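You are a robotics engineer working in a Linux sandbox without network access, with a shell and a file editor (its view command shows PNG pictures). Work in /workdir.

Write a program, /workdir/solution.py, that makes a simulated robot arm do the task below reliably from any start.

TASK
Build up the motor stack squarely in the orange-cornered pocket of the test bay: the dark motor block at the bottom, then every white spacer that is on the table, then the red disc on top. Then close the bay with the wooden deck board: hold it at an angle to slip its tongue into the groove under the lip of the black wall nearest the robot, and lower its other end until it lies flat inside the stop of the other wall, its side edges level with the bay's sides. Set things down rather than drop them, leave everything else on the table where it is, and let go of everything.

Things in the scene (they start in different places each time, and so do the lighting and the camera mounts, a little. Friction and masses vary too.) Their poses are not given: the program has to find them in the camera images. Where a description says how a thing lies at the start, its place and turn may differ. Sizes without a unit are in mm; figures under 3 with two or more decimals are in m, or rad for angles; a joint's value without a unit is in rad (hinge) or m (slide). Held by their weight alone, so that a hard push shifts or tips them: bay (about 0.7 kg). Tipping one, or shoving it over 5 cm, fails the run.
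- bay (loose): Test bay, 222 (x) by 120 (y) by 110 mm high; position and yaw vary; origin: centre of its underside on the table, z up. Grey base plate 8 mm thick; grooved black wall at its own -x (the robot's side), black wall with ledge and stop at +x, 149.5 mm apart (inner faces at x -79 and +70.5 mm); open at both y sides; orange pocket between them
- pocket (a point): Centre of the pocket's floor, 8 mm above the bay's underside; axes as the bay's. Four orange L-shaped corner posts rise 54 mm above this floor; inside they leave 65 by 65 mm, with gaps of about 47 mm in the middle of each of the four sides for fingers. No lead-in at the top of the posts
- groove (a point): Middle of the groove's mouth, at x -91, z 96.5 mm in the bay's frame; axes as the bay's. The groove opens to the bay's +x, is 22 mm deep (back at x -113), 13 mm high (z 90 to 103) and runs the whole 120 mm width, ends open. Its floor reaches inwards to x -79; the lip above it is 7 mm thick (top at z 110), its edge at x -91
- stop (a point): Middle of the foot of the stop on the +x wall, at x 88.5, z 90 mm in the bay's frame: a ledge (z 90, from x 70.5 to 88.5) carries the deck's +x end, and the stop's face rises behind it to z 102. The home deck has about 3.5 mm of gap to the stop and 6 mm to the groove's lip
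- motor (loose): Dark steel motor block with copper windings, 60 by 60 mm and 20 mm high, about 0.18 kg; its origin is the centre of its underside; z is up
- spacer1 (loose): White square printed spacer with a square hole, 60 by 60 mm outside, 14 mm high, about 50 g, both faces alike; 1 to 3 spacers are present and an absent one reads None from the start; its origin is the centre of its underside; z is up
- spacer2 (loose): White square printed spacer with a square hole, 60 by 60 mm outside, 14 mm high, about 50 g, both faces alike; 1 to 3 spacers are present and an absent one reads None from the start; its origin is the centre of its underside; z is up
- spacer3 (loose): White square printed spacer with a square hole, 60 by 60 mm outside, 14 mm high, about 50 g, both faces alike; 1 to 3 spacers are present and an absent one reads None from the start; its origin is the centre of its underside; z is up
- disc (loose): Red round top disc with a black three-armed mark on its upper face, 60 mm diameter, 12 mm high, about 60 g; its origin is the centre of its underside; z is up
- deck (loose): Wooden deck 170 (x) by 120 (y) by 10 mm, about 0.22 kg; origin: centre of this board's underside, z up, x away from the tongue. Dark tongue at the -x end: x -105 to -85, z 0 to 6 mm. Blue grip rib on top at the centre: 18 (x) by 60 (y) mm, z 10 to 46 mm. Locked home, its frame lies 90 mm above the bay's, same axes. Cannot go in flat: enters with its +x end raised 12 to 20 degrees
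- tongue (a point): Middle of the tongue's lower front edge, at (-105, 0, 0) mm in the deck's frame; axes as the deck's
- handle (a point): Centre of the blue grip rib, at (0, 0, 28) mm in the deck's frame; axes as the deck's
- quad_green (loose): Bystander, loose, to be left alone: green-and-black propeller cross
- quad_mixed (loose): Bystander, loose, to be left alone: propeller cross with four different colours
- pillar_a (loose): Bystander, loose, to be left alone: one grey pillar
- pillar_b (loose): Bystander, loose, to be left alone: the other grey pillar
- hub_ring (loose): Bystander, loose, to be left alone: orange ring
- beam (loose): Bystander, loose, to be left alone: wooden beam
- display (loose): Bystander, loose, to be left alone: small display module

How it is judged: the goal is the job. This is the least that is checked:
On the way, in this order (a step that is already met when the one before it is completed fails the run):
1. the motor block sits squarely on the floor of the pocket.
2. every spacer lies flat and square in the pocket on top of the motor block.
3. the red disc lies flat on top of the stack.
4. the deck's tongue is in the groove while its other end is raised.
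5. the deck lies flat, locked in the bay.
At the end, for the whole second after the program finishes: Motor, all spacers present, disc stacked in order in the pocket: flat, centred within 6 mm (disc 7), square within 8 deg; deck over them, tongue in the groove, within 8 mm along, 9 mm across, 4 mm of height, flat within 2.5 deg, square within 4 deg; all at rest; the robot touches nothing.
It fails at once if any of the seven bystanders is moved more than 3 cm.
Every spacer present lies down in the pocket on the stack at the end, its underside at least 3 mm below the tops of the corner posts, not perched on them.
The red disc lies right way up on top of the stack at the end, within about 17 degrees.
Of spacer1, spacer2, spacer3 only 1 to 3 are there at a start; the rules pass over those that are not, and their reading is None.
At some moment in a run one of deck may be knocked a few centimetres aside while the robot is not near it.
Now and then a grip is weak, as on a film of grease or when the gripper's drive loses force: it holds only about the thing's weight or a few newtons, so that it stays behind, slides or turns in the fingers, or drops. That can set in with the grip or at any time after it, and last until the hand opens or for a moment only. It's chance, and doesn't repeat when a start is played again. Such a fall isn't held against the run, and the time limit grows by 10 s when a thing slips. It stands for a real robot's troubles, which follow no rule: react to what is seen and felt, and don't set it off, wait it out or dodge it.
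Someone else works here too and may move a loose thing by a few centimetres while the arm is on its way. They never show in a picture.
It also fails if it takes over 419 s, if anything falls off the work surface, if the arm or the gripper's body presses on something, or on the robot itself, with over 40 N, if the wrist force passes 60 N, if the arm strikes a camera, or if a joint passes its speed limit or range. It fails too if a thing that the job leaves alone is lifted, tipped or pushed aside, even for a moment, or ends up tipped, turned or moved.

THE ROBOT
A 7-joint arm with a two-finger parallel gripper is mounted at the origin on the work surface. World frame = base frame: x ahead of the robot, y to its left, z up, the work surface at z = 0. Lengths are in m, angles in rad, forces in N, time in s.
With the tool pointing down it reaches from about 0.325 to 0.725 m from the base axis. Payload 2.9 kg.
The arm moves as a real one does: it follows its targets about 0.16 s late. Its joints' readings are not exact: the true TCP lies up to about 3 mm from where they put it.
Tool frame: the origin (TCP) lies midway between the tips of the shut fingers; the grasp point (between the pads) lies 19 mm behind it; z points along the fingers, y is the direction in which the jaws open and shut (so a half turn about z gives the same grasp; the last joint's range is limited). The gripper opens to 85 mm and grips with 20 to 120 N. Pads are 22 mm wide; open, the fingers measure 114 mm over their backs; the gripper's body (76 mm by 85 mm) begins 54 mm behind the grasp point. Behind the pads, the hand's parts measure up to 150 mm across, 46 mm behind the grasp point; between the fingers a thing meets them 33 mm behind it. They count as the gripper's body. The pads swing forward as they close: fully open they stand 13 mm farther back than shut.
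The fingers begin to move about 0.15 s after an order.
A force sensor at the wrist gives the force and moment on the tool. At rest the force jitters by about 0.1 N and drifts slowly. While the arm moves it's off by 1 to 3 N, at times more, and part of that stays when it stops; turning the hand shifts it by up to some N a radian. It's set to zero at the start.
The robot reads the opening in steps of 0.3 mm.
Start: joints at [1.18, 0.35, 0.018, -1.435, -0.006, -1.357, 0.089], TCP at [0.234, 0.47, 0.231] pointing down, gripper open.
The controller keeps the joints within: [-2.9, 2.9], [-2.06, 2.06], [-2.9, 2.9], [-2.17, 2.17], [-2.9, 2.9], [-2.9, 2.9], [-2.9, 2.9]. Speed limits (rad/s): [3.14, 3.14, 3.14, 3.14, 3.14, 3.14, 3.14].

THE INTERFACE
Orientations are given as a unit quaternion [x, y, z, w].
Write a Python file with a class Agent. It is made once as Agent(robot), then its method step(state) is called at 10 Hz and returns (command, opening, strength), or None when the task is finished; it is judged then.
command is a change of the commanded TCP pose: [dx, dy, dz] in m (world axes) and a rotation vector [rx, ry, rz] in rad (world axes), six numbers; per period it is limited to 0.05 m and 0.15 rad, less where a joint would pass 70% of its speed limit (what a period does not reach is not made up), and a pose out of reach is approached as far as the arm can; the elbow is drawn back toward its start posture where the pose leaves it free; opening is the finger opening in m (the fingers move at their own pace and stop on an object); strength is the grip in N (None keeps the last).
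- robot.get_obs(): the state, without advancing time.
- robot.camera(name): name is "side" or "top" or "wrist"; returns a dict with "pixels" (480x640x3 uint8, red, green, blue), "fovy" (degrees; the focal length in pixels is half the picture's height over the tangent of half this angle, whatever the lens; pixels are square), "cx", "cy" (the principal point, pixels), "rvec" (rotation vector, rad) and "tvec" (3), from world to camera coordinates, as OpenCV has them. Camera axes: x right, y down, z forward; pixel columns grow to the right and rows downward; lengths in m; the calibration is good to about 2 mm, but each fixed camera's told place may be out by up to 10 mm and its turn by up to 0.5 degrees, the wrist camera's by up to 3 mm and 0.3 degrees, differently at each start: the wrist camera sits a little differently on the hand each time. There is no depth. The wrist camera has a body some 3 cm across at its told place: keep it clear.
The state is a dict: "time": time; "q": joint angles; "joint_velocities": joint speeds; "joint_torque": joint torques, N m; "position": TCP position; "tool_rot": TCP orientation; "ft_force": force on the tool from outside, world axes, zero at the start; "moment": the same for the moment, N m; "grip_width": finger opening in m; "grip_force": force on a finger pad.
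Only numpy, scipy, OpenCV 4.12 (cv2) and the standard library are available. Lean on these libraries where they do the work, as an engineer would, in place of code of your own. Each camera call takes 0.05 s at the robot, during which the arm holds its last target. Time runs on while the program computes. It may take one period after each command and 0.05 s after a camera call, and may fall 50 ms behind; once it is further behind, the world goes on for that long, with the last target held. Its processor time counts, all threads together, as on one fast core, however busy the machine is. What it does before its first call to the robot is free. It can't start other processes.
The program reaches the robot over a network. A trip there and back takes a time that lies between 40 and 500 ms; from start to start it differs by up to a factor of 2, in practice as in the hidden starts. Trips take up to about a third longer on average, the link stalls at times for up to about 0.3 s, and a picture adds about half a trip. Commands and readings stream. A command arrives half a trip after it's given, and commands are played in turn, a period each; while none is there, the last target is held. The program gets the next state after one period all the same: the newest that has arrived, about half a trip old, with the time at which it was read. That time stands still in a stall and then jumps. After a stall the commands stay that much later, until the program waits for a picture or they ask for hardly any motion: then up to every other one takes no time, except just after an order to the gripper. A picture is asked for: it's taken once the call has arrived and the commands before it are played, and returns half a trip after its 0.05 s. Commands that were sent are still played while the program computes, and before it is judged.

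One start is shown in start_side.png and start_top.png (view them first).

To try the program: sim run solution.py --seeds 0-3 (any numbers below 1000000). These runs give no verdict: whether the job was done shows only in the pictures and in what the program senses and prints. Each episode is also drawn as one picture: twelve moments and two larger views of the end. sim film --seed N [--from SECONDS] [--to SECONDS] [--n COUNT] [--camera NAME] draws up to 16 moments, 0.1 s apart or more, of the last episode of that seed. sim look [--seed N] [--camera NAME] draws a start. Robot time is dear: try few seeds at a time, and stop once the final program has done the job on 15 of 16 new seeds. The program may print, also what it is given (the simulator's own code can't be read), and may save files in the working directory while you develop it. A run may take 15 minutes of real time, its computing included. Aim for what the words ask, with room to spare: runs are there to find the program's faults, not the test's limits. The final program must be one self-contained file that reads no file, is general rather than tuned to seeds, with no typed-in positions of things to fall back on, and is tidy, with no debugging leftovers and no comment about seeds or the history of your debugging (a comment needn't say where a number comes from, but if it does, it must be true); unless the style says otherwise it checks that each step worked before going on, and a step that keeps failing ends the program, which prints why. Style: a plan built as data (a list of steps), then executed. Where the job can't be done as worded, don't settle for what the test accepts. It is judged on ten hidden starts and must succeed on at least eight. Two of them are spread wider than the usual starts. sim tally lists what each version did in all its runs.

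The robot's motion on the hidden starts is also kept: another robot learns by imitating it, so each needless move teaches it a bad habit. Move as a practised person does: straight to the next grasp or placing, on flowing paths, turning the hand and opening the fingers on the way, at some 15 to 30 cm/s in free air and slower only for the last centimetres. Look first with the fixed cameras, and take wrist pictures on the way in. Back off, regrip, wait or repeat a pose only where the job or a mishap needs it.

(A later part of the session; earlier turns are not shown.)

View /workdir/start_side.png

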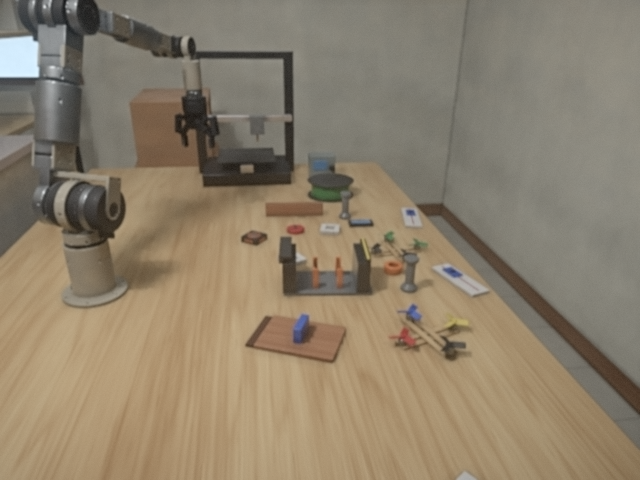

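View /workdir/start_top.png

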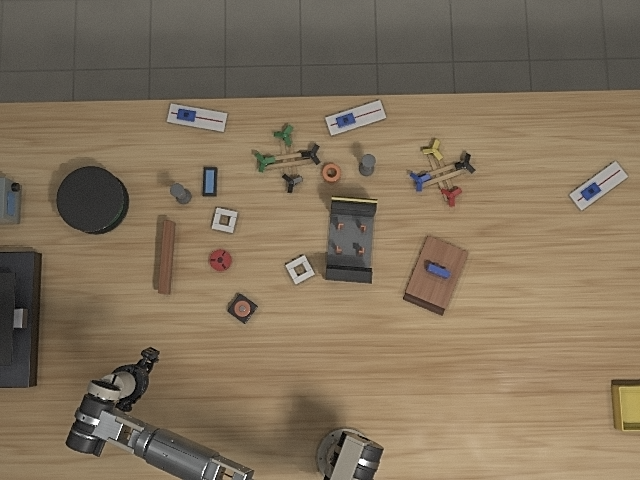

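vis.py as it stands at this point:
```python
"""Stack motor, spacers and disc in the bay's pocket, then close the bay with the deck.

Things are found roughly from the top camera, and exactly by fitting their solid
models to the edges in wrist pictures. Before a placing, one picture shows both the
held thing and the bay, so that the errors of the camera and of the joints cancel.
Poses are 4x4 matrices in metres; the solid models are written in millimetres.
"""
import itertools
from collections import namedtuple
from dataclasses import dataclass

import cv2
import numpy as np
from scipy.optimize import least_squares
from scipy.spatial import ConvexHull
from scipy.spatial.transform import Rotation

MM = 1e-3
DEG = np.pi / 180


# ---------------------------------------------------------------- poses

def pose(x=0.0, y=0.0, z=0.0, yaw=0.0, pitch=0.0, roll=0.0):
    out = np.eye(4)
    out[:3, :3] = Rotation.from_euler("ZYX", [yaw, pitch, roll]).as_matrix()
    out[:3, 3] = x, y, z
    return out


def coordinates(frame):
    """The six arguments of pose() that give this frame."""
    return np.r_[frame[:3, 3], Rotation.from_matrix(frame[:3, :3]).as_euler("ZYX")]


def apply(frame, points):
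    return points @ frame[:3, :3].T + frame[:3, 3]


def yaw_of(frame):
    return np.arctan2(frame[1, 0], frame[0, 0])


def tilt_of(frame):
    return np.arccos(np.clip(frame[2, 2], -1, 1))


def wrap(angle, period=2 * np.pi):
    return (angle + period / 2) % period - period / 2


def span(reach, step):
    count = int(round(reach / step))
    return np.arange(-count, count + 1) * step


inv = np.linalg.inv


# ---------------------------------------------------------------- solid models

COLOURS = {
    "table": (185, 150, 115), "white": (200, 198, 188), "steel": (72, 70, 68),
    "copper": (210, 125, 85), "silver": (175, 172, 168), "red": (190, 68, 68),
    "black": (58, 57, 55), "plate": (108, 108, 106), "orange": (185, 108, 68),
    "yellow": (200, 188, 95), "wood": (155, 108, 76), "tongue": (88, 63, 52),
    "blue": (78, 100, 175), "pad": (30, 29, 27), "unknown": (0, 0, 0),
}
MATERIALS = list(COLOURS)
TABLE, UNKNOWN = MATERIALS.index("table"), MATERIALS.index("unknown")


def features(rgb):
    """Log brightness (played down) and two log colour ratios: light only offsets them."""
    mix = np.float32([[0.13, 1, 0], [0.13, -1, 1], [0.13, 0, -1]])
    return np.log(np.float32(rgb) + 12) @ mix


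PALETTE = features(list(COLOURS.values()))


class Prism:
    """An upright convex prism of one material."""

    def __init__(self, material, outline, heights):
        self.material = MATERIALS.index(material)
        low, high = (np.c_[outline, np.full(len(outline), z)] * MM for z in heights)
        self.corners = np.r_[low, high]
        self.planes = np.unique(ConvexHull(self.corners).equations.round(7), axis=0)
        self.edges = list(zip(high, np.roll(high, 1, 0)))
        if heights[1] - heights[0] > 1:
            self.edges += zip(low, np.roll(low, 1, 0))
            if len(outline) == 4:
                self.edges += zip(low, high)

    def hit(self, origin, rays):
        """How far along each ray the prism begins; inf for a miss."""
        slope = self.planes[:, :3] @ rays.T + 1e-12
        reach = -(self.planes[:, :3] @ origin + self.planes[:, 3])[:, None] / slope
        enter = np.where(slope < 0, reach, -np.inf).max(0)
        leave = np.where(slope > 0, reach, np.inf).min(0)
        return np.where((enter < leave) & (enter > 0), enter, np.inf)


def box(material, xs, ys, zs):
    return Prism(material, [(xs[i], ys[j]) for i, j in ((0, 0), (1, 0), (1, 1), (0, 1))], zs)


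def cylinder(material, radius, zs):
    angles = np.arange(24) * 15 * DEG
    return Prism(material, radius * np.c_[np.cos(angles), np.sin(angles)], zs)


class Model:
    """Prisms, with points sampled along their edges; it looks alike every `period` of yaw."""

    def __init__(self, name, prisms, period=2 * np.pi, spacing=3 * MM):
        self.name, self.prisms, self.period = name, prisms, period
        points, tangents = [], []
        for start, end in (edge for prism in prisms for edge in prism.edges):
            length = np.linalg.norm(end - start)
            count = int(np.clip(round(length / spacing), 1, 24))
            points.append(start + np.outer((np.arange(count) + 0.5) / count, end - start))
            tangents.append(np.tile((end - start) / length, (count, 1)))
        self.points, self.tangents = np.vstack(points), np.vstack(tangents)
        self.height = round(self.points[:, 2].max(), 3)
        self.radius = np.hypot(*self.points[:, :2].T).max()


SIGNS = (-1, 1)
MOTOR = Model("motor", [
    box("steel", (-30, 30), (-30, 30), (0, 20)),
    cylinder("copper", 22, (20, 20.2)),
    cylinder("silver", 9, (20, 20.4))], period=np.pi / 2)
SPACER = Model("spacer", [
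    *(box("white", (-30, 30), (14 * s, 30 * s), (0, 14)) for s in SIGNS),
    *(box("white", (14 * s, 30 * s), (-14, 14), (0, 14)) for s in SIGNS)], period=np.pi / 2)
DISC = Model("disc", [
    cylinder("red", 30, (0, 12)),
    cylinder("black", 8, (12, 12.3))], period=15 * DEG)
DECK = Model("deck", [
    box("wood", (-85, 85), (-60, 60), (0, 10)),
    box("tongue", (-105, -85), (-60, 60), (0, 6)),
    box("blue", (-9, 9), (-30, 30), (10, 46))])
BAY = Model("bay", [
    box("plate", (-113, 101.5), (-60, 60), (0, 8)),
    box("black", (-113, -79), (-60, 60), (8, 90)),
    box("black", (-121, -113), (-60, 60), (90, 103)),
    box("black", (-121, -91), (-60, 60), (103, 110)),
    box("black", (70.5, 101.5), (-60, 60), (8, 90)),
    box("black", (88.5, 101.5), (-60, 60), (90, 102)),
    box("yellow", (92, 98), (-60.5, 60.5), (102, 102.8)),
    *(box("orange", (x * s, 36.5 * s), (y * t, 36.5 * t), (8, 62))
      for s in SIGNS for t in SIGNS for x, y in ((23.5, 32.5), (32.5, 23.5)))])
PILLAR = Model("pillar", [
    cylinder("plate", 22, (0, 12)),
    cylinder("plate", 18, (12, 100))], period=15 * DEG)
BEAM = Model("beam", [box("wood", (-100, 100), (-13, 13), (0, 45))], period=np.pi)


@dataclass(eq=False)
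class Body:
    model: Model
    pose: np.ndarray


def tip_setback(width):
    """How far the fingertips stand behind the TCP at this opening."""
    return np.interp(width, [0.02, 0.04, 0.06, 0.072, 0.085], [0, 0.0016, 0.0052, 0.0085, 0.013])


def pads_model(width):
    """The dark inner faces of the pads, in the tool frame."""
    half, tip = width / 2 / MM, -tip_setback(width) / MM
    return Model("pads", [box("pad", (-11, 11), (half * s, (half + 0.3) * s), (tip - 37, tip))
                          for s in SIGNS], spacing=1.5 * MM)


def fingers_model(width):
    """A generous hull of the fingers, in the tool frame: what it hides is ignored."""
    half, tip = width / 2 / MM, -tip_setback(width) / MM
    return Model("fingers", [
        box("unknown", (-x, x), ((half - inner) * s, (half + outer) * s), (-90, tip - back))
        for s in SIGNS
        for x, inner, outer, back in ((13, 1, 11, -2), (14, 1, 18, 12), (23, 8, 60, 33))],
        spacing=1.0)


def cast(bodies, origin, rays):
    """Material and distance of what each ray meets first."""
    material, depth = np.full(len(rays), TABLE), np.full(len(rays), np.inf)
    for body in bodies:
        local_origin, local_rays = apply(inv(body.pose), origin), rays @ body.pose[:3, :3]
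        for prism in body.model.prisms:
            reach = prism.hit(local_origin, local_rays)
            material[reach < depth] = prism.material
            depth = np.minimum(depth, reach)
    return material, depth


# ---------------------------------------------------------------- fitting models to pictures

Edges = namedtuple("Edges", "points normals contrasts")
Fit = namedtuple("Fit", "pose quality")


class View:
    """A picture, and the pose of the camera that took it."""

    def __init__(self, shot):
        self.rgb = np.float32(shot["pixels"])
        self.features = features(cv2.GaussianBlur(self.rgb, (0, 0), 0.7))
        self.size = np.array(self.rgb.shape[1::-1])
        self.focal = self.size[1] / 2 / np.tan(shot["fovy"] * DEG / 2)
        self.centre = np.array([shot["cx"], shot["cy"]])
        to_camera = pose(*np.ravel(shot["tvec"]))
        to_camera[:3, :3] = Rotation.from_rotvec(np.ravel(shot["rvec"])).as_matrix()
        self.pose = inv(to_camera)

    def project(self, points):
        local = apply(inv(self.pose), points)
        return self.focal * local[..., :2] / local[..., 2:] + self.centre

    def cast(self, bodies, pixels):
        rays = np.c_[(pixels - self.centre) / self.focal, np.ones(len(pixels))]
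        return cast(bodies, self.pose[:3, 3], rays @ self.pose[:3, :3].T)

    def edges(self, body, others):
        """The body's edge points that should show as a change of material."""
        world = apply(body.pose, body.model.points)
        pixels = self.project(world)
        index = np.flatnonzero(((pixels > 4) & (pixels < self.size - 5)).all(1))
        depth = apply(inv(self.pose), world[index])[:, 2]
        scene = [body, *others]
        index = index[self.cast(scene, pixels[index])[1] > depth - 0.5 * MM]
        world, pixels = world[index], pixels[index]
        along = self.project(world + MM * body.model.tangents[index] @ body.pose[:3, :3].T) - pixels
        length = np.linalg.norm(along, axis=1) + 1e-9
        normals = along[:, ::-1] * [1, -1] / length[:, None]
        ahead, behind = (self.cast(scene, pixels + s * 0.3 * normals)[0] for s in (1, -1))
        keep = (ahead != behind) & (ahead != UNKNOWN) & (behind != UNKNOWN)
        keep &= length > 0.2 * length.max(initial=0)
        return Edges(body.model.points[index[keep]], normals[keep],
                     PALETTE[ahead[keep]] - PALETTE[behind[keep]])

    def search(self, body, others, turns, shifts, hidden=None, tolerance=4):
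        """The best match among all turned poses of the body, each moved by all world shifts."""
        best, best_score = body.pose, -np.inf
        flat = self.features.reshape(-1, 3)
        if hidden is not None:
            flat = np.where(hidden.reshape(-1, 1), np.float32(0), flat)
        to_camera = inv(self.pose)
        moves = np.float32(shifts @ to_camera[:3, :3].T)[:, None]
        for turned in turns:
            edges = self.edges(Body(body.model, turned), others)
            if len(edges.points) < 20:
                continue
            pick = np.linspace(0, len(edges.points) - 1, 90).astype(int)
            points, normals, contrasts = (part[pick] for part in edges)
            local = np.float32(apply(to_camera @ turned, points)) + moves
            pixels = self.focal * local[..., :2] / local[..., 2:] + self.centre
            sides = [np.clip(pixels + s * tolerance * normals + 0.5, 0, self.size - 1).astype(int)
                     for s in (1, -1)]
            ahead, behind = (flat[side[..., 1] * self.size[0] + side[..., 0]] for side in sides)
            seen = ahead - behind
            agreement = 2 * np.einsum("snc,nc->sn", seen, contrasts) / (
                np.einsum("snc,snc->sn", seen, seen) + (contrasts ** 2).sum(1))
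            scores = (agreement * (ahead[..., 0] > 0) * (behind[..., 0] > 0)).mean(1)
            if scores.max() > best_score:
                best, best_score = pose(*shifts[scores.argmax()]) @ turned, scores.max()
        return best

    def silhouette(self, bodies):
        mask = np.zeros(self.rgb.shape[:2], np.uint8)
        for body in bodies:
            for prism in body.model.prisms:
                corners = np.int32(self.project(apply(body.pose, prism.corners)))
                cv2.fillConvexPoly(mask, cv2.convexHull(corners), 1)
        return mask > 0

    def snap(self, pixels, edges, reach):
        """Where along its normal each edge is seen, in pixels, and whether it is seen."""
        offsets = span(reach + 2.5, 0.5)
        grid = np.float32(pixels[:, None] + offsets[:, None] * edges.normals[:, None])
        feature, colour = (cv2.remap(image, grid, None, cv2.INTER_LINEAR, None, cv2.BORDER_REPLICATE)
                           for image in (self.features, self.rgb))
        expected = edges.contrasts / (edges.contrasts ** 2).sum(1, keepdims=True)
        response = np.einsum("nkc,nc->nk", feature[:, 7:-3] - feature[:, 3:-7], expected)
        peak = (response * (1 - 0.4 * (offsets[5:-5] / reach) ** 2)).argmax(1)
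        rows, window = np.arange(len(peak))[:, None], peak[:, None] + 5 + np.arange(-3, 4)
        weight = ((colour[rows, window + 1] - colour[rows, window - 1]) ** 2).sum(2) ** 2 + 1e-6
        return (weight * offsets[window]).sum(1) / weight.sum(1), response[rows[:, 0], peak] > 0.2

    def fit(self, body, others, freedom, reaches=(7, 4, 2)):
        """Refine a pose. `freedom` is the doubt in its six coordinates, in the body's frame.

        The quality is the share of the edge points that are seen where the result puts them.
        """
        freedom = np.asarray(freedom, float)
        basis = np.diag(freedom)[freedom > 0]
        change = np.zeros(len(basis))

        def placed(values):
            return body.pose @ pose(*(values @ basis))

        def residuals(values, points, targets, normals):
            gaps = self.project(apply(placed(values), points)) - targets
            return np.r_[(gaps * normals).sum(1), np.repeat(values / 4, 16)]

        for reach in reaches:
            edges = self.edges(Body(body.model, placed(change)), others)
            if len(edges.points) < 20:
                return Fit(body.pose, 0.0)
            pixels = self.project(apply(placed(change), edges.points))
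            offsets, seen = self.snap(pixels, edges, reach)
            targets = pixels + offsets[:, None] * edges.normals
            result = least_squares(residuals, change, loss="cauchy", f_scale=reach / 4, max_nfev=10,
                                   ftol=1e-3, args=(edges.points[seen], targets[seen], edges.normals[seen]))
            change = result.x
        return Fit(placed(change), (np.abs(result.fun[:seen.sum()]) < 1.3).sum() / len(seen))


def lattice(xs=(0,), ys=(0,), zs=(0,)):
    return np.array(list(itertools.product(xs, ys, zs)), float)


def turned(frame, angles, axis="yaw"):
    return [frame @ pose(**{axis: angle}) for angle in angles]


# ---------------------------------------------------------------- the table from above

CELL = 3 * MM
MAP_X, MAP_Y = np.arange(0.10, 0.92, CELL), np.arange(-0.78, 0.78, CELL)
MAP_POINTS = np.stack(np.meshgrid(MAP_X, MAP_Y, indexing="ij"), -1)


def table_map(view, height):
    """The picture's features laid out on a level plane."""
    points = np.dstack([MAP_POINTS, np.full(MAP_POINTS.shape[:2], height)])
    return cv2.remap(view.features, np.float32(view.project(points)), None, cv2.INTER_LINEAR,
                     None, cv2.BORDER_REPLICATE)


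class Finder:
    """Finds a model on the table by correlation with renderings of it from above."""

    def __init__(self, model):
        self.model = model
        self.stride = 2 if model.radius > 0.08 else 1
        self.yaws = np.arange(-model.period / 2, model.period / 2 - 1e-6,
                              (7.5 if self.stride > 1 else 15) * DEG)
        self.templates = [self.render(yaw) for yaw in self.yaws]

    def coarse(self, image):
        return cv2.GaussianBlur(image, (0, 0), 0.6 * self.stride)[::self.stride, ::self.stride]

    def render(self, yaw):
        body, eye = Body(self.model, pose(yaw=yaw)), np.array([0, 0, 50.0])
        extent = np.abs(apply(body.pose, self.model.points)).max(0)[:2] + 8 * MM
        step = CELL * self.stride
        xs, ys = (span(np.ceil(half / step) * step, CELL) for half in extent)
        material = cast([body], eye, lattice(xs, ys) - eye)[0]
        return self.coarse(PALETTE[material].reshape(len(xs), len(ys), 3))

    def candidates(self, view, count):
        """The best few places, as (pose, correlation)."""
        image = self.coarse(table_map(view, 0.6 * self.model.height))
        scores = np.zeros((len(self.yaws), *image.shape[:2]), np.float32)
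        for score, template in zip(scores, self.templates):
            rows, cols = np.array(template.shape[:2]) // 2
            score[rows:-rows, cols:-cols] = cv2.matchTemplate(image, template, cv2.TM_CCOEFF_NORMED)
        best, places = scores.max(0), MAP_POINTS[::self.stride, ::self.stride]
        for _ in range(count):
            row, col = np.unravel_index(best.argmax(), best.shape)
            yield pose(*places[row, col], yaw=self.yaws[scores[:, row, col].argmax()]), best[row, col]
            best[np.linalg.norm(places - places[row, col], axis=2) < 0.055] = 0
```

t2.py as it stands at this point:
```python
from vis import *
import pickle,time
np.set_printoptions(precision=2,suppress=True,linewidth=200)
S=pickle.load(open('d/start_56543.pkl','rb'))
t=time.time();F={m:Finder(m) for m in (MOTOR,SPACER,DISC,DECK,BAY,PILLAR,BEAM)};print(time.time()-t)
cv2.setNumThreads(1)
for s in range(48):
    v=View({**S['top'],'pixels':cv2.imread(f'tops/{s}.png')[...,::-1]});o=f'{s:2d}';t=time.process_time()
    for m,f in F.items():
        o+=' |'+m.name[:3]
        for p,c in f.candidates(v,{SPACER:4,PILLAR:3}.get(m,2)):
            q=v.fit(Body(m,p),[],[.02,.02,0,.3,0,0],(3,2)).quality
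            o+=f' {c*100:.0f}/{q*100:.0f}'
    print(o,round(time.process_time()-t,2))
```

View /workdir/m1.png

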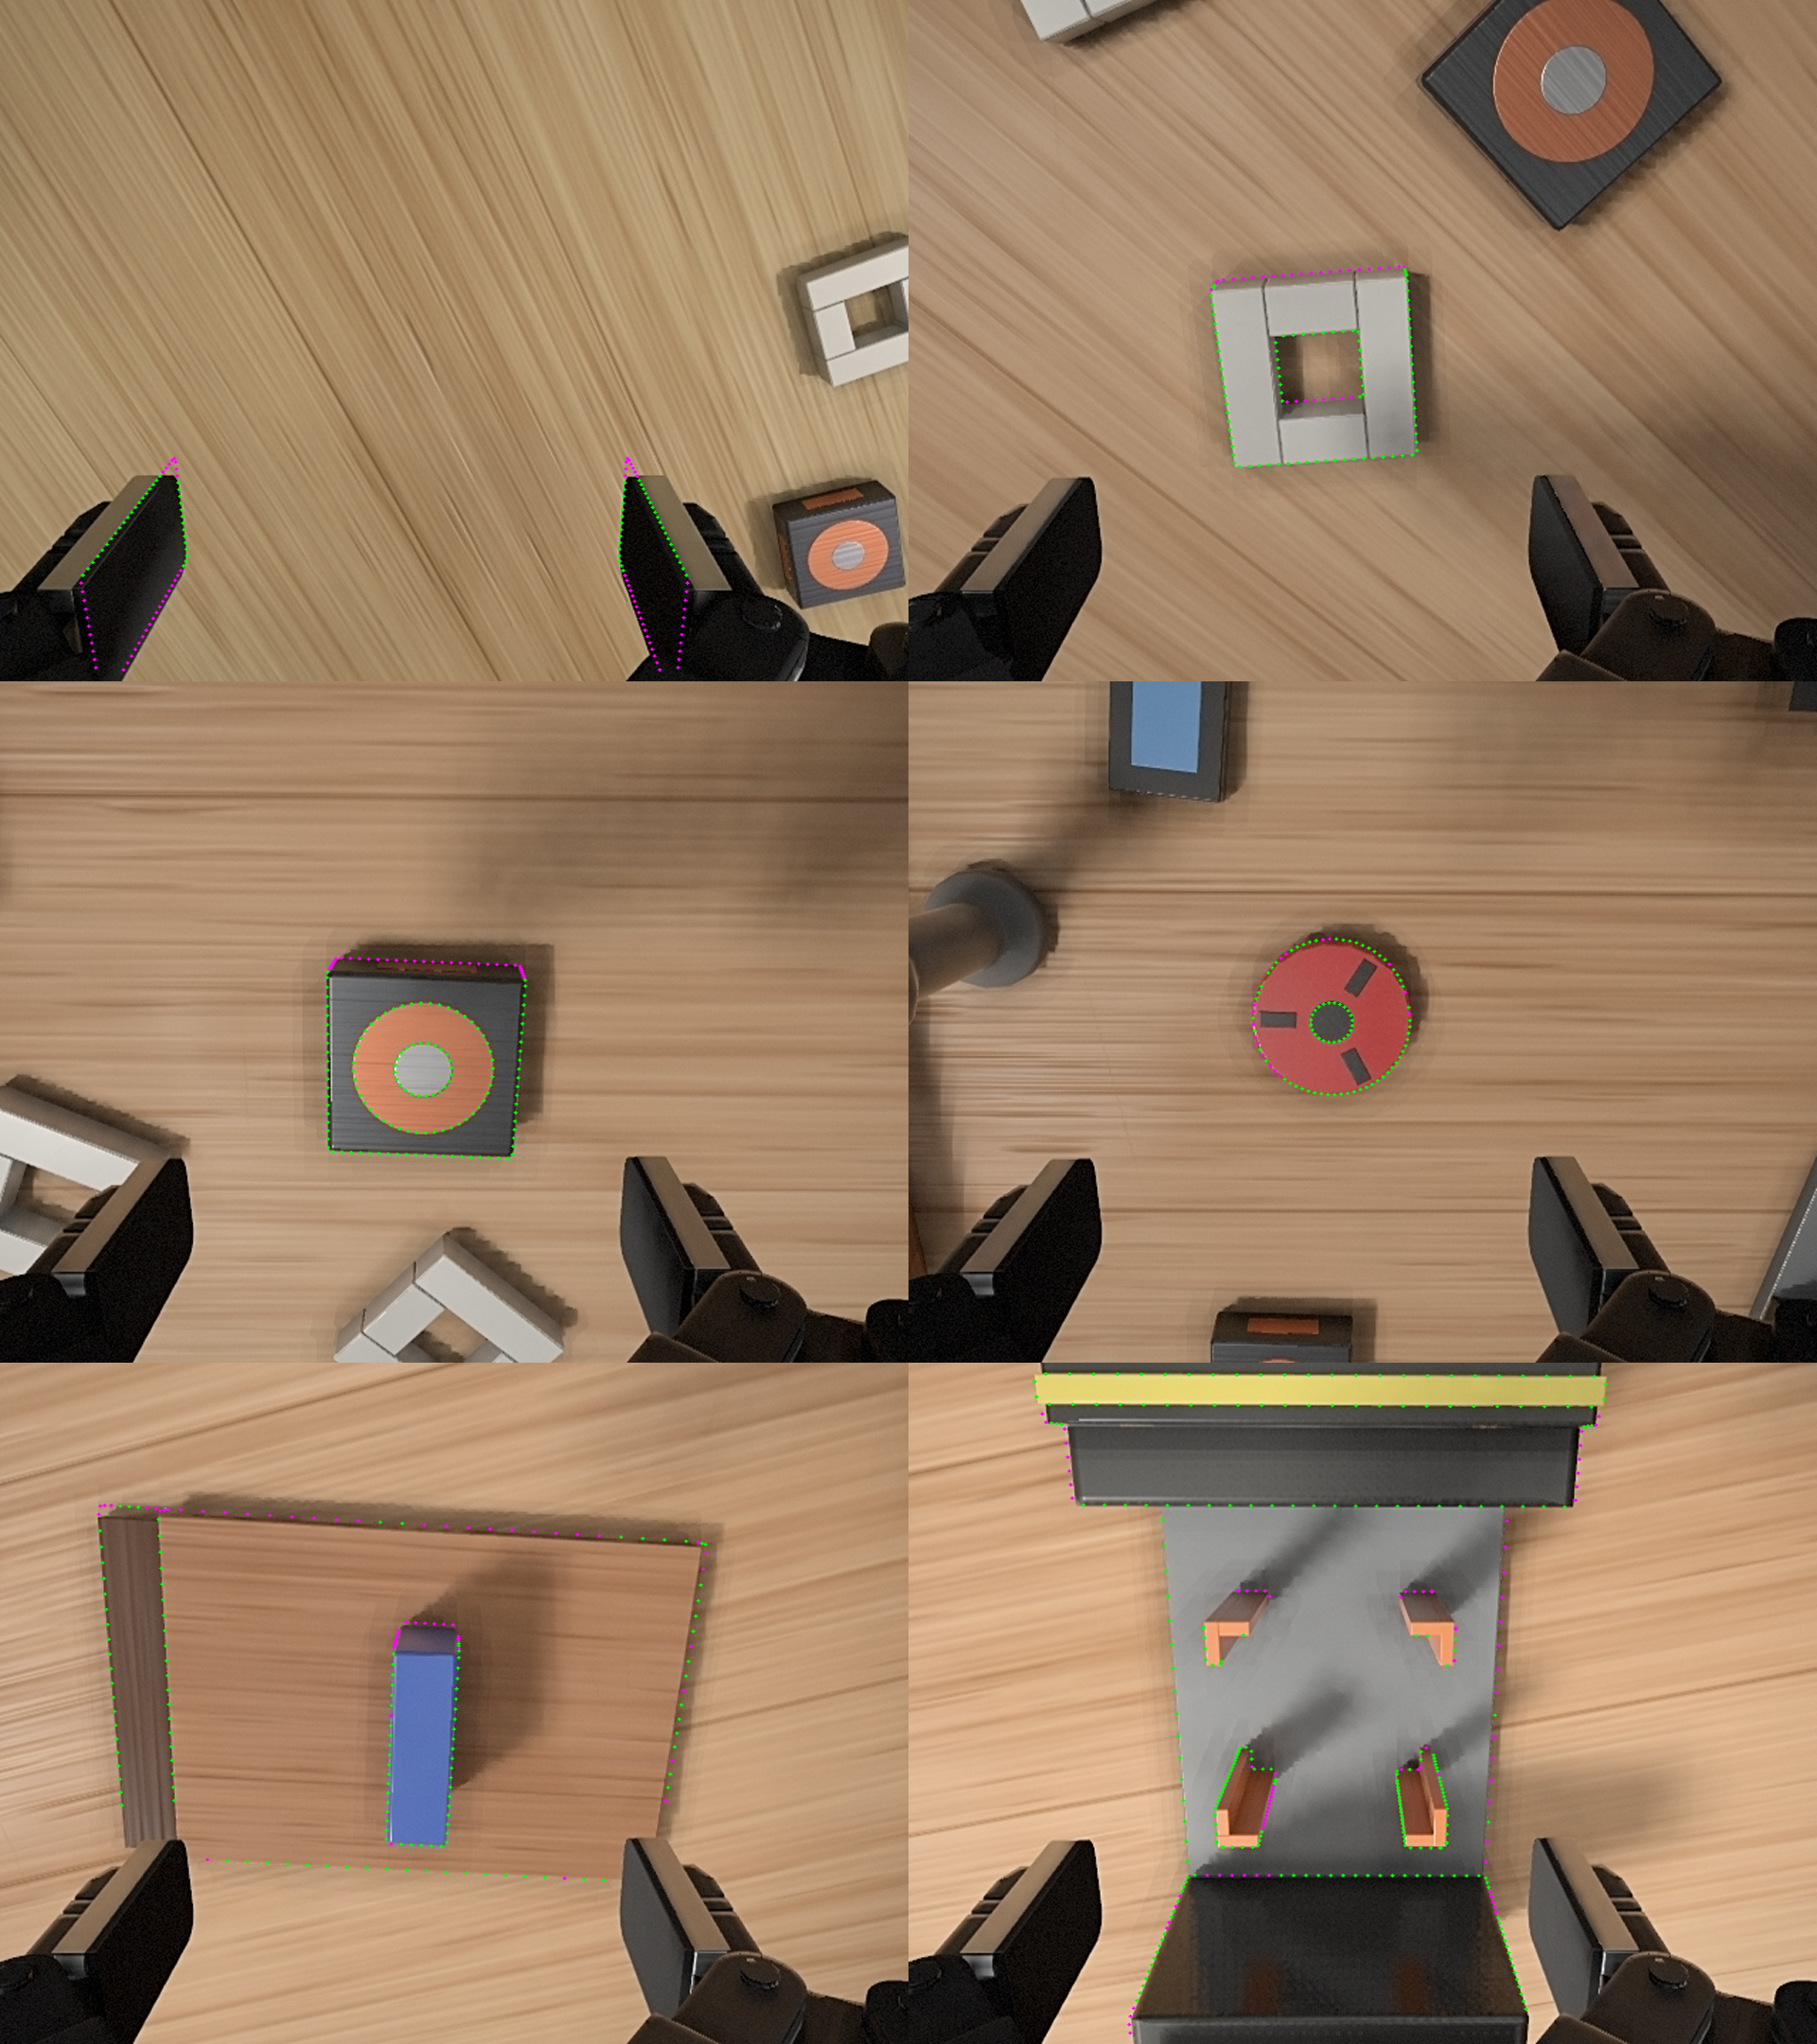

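```bash
cd /workdir; python3 - <<'E'
s=open('vis.py').read()
a=s.index('PILLAR = Model');b=s.index('\n\n@dataclass(eq=False)')
s=s[:a]+s[b:]
a=s.index('def pads_model');b=s.index('def cast(bodies')
s=s[:a]+'''def pads_model(width):
    """The dark inner faces of the pads, in the hand's frame."""
    half, tip = width / 2 / MM, tip_setback(width) / MM
    return Model("pads", [box("pad", (-11, 11), (half * s, (half + 0.3) * s), (tip, tip + 37))
                          for s in SIGNS], spacing=1.5 * MM)


def fingers_model(width):
    """A generous hull of the fingers, in the hand's frame: what it hides is ignored."""
    half, tip = width / 2 / MM, tip_setback(width) / MM
    return Model("fingers", [
        box("unknown", (-x, x), ((half - inner) * s, (half + outer) * s), (tip + back, 90))
        for s in SIGNS
        for x, inner, outer, back in ((13, 1, 11, -2), (14, 1, 18, 12), (23, 8, 60, 33))],
        spacing=1.0)


'''+s[b:]
s=s.replace("in millimetres.\n","in millimetres.\nThe hand's frame is the tool frame turned over, so that its z points up.\n")
a=s.index('class Finder')
s=s[:a]+'''def clutter(view, bodies):
    """Points (x, y, height) of what stands on the table besides the given bodies."""
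    image = table_map(view, 0.015)
    small = cv2.resize(image, None, fx=0.125, fy=0.125, interpolation=cv2.INTER_AREA)
    table = cv2.resize(median_filter(small, (15, 15, 1)), image.shape[1::-1])
    light, redness, yellowness = cv2.split(cv2.GaussianBlur(image, (0, 0), 0.8) - table)
    known = cv2.dilate(np.uint8(view.silhouette(bodies)), np.ones((7, 7)))
    free = table_map(view, 0.015, known) == 0

    def solid(mask, size):
        kernel = cv2.getStructuringElement(cv2.MORPH_ELLIPSE, (size, size))
        return cv2.morphologyEx(np.uint8(mask & free), cv2.MORPH_OPEN, kernel) > 0

    low = solid((np.hypot(redness, yellowness) > 0.15) | ((redness > 0.07) & (light < -0.04)), 3)
    pillars = solid((redness + yellowness < -0.27) & (redness + yellowness > -0.7), 9)
    return np.c_[MAP_POINTS[low], np.where(pillars[low], 0.105, 0.04)]


class Finder:
    """Finds a model on the table by correlation with renderings of it from above."""

    def __init__(self, model, threshold):
        self.model, self.threshold = model, threshold
        self.stride = 2 if model.radius > 0.08 else 1
        self.yaws = np.arange(-model.period / 2, model.period / 2 - 1e-6, 10 * DEG)
        self.templates = [self.render(yaw) for yaw in self.yaws]
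        self.spun = np.mean([self.render(yaw, 0.75 * model.radius) for yaw in self.yaws], axis=0)

    def coarse(self, image):
        return cv2.GaussianBlur(image, (0, 0), 0.6 * self.stride)[::self.stride, ::self.stride]

    def render(self, yaw, half_size=None):
        body, eye = Body(self.model, pose(yaw=yaw)), np.array([0, 0, 50.0])
        extent = np.abs(apply(body.pose, self.model.points)).max(0)[:2]
        step = CELL * self.stride
        xs, ys = (span(np.ceil(((half_size or half) + 8 * MM) / step) * step, CELL) for half in extent)
        material = cast([body], eye, lattice(xs, ys) - eye)[0]
        return self.coarse(PALETTE[material].reshape(len(xs), len(ys), 3))

    def match(self, image, place):
        """The best (correlation, cell, yaw) close to a cell of the map."""
        results = []
        for yaw, template in zip(self.yaws, self.templates):
            low, high = (place + s * (np.array(template.shape[:2]) // 2 + 4) for s in SIGNS)
            patch = image[low[0]:high[0] + 1, low[1]:high[1] + 1]
            _, score, _, at = cv2.minMaxLoc(cv2.matchTemplate(patch, template, cv2.TM_CCOEFF_NORMED))
            results.append((score, tuple(place + at[::-1] - 4), yaw))
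        return max(results)

    def find(self, view):
        """The poses of the things of this model in the picture, the clearest first."""
        border, step = 32, CELL * self.stride
        image = self.coarse(table_map(view, 0.6 * self.model.height))
        image = cv2.copyMakeBorder(image, *[border] * 4, cv2.BORDER_REPLICATE)
        trim = border - len(self.spun) // 2
        likely = cv2.matchTemplate(image, self.spun, cv2.TM_CCOEFF_NORMED)[trim:-trim, trim:-trim]
        peaks = np.argwhere(likely == cv2.dilate(likely, np.ones((13, 13))))
        peaks = peaks[np.argsort(-likely[tuple(peaks.T)])[:7]]
        found = []
        for score, cell, yaw in sorted((self.match(image, peak + border) for peak in peaks), reverse=True):
            rough = pose(*(MAP_POINTS[0, 0] + (np.array(cell) - border) * step), yaw=yaw)
            if score > self.threshold and all(distance(rough, other) > 0.04 for other in found):
                body = Body(self.model, rough)
                body.pose = view.search(body, [], turned(rough, span(4 * DEG, 4 * DEG)),
                                        lattice(*[span(2 * step, 2 * MM)] * 2), tolerance=1.5)
                found.append(view.fit(body, [], [0.02, 0.02, 0, 0.3, 0, 0], (2, 1.5)).pose)
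        return found
'''
s=s.replace('''def table_map(view, height):
    """The picture's features laid out on a level plane."""''','''def table_map(view, height, image=None):
    """The picture's features, or another image of the same view, laid out on a level plane."""
    image = view.features if image is None else image''').replace("cv2.remap(view.features, np.float32(view.project(points))","cv2.remap(image, np.float32(view.project(points))")
s=s.replace("from scipy.optimize","from scipy.ndimage import median_filter\nfrom scipy.optimize")
s=s.replace('''def wrap(''','''def distance(first, second):
    """Between two poses, as seen from above."""
    return np.linalg.norm(first[:2, 3] - second[:2, 3])


def wrap(''')
open('vis.py','w').write(s)
E
cat > t2.py <<'E'
from vis import *
import pickle,time,dbg
S=pickle.load(open('d/start_56543.pkl','rb'))
F={m:Finder(m,t) for m,t in ((MOTOR,.47),(SPACER,.6),(DISC,.78),(DECK,.6),(BAY,.6))}
cv2.setNumThreads(1);I=[]
for s in range(48):
    v=View({**S['top'],'pixels':cv2.imread(f'tops/{s}.png')[...,::-1]});t=time.process_time()
    r={m:f.find(v) for m,f in F.items()};t1=time.process_time()
    B=[Body(m,p) for m in r for p in r[m][:3 if m is SPACER else 1]]
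    c=clutter(v,B)
    print(s,[len(x) for x in r.values()],round(t1-t,2),round(time.process_time()-t1,2),end=' | ')
    im=np.uint8(v.rgb[...,::-1]).copy()
    for p,h in zip(v.project(np.c_[c[:,:2],0*c[:,0]+.015]),c[:,2]): cv2.circle(im,tuple(np.int32(p)),0,(0,0,255) if h>.1 else (255,255,0))
    for b in B:
        for p in v.project(apply(b.pose,v.edges(b,[]).points)):cv2.circle(im,tuple(np.int32(p+.5)),0,(0,255,0))
    I.append(im[110:380,90:570])
dbg.mont(I[:24],4,'m1.png');dbg.mont(I[24:],4,'m2.png')
E
OMP_NUM_THREADS=1 python3 t2.py
```

View /workdir/m2.png

```text
0 [1, 2, 1, 1, 2] 1.4 0.06 | 1 [1, 1, 1, 2, 2] 1.36 0.06 | 2 [1, 2, 1, 2, 2] 1.07 0.05 | 3 [1, 1, 1, 1, 2] 1.14 0.05 | 4 [1, 2, 1, 2, 2] 1.07 0.04 | 5 [1, 3, 1, 2, 2] 1.1 0.05 | 6 [1, 1, 1, 1, 2] 0.94 0.04 | 7 [1, 2, 1, 1, 2] 0.96 0.06 | 8 [1, 3, 1, 2, 2] 1.23 0.05 | 9 [1, 3, 1, 2, 2] 1.22 0.05 | 10 [1, 3, 1, 2, 1] 1.18 0.05 | 11 [1, 3, 1, 1, 2] 1.18 0.05 | 12 [1, 3, 1, 2, 2] 1.22 0.06 | 13 [1, 3, 1, 1, 2] 1.19 0.05 | 14 [1, 3, 1, 2, 2] 1.2 0.05 | 15 [1, 3, 1, 2, 2] 1.21 0.05 | 16 [1, 2, 1, 2, 2] 1.25 0.05 | 17 [1, 3, 1, 2, 2] 1.21 0.05 | 18 [1, 3, 1, 1, 2] 1.21 0.05 | 19 [1, 1, 1, 1, 2] 1.15 0.05 | 20 [1, 2, 1, 2, 2] 1.23 0.05 | 21 [1, 3, 1, 2, 2] 1.25 0.05 | 22 [1, 2, 1, 2, 2] 1.22 0.05 | 23 [1, 3, 1, 1, 2] 1.2 0.05 | 24 [1, 1, 1, 1, 2] 1.04 0.05 | 25 [1, 1, 1, 2, 1] 1.02 0.05 | 26 [1, 3, 1, 2, 2] 1.22 0.05 | 27 [1, 3, 1, 1, 2] 1.16 0.04 | 28 [1, 3, 1, 2, 2] 1.11 0.05 | 29 [1, 2, 1, 1, 2] 1.1 0.04 | 30 [1, 2, 1, 2, 2] 0.9 0.04 | 31 [1, 3, 1, 2, 2] 1.2 0.05 | 32 [1, 1, 1, 1, 2] 1.17 0.05 | 33 [1, 3, 1, 1, 2] 1.14 0.05 | 34 [1, 3, 1, 1, 2] 1.15 0.05 | 35 [1, 3, 1, 2, 2] 1.2 0.05 | 36 [1, 1, 1, 2, 2] 1.1 0.04 | 37 [1, 3, 1, 1, 2] 1.04 0.05 | 38 [1, 1, 1, 2, 2] 1.17 0.04 | 39 [1, 2, 1, 1, 3] 0.91 0.05 | 40 [1, 3, 1, 2, 2] 1.12 0.04 | 41 [1, 1, 1, 1, 2] 0.89 0.04 | 42 [1, 3, 1, 1, 2] 0.89 0.05 | 43 [1, 2, 1, 2, 2] 1.08 0.05 | 44 [1, 1, 1, 1, 3] 1.21 0.05 | 45 [1, 3, 1, 1, 2] 1.19 0.05 | 46 [1, 3, 1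, 2, 2] 1.24 0.05 | 47 [1, 2, 1, 1, 2] 1.07 0.04 |
```

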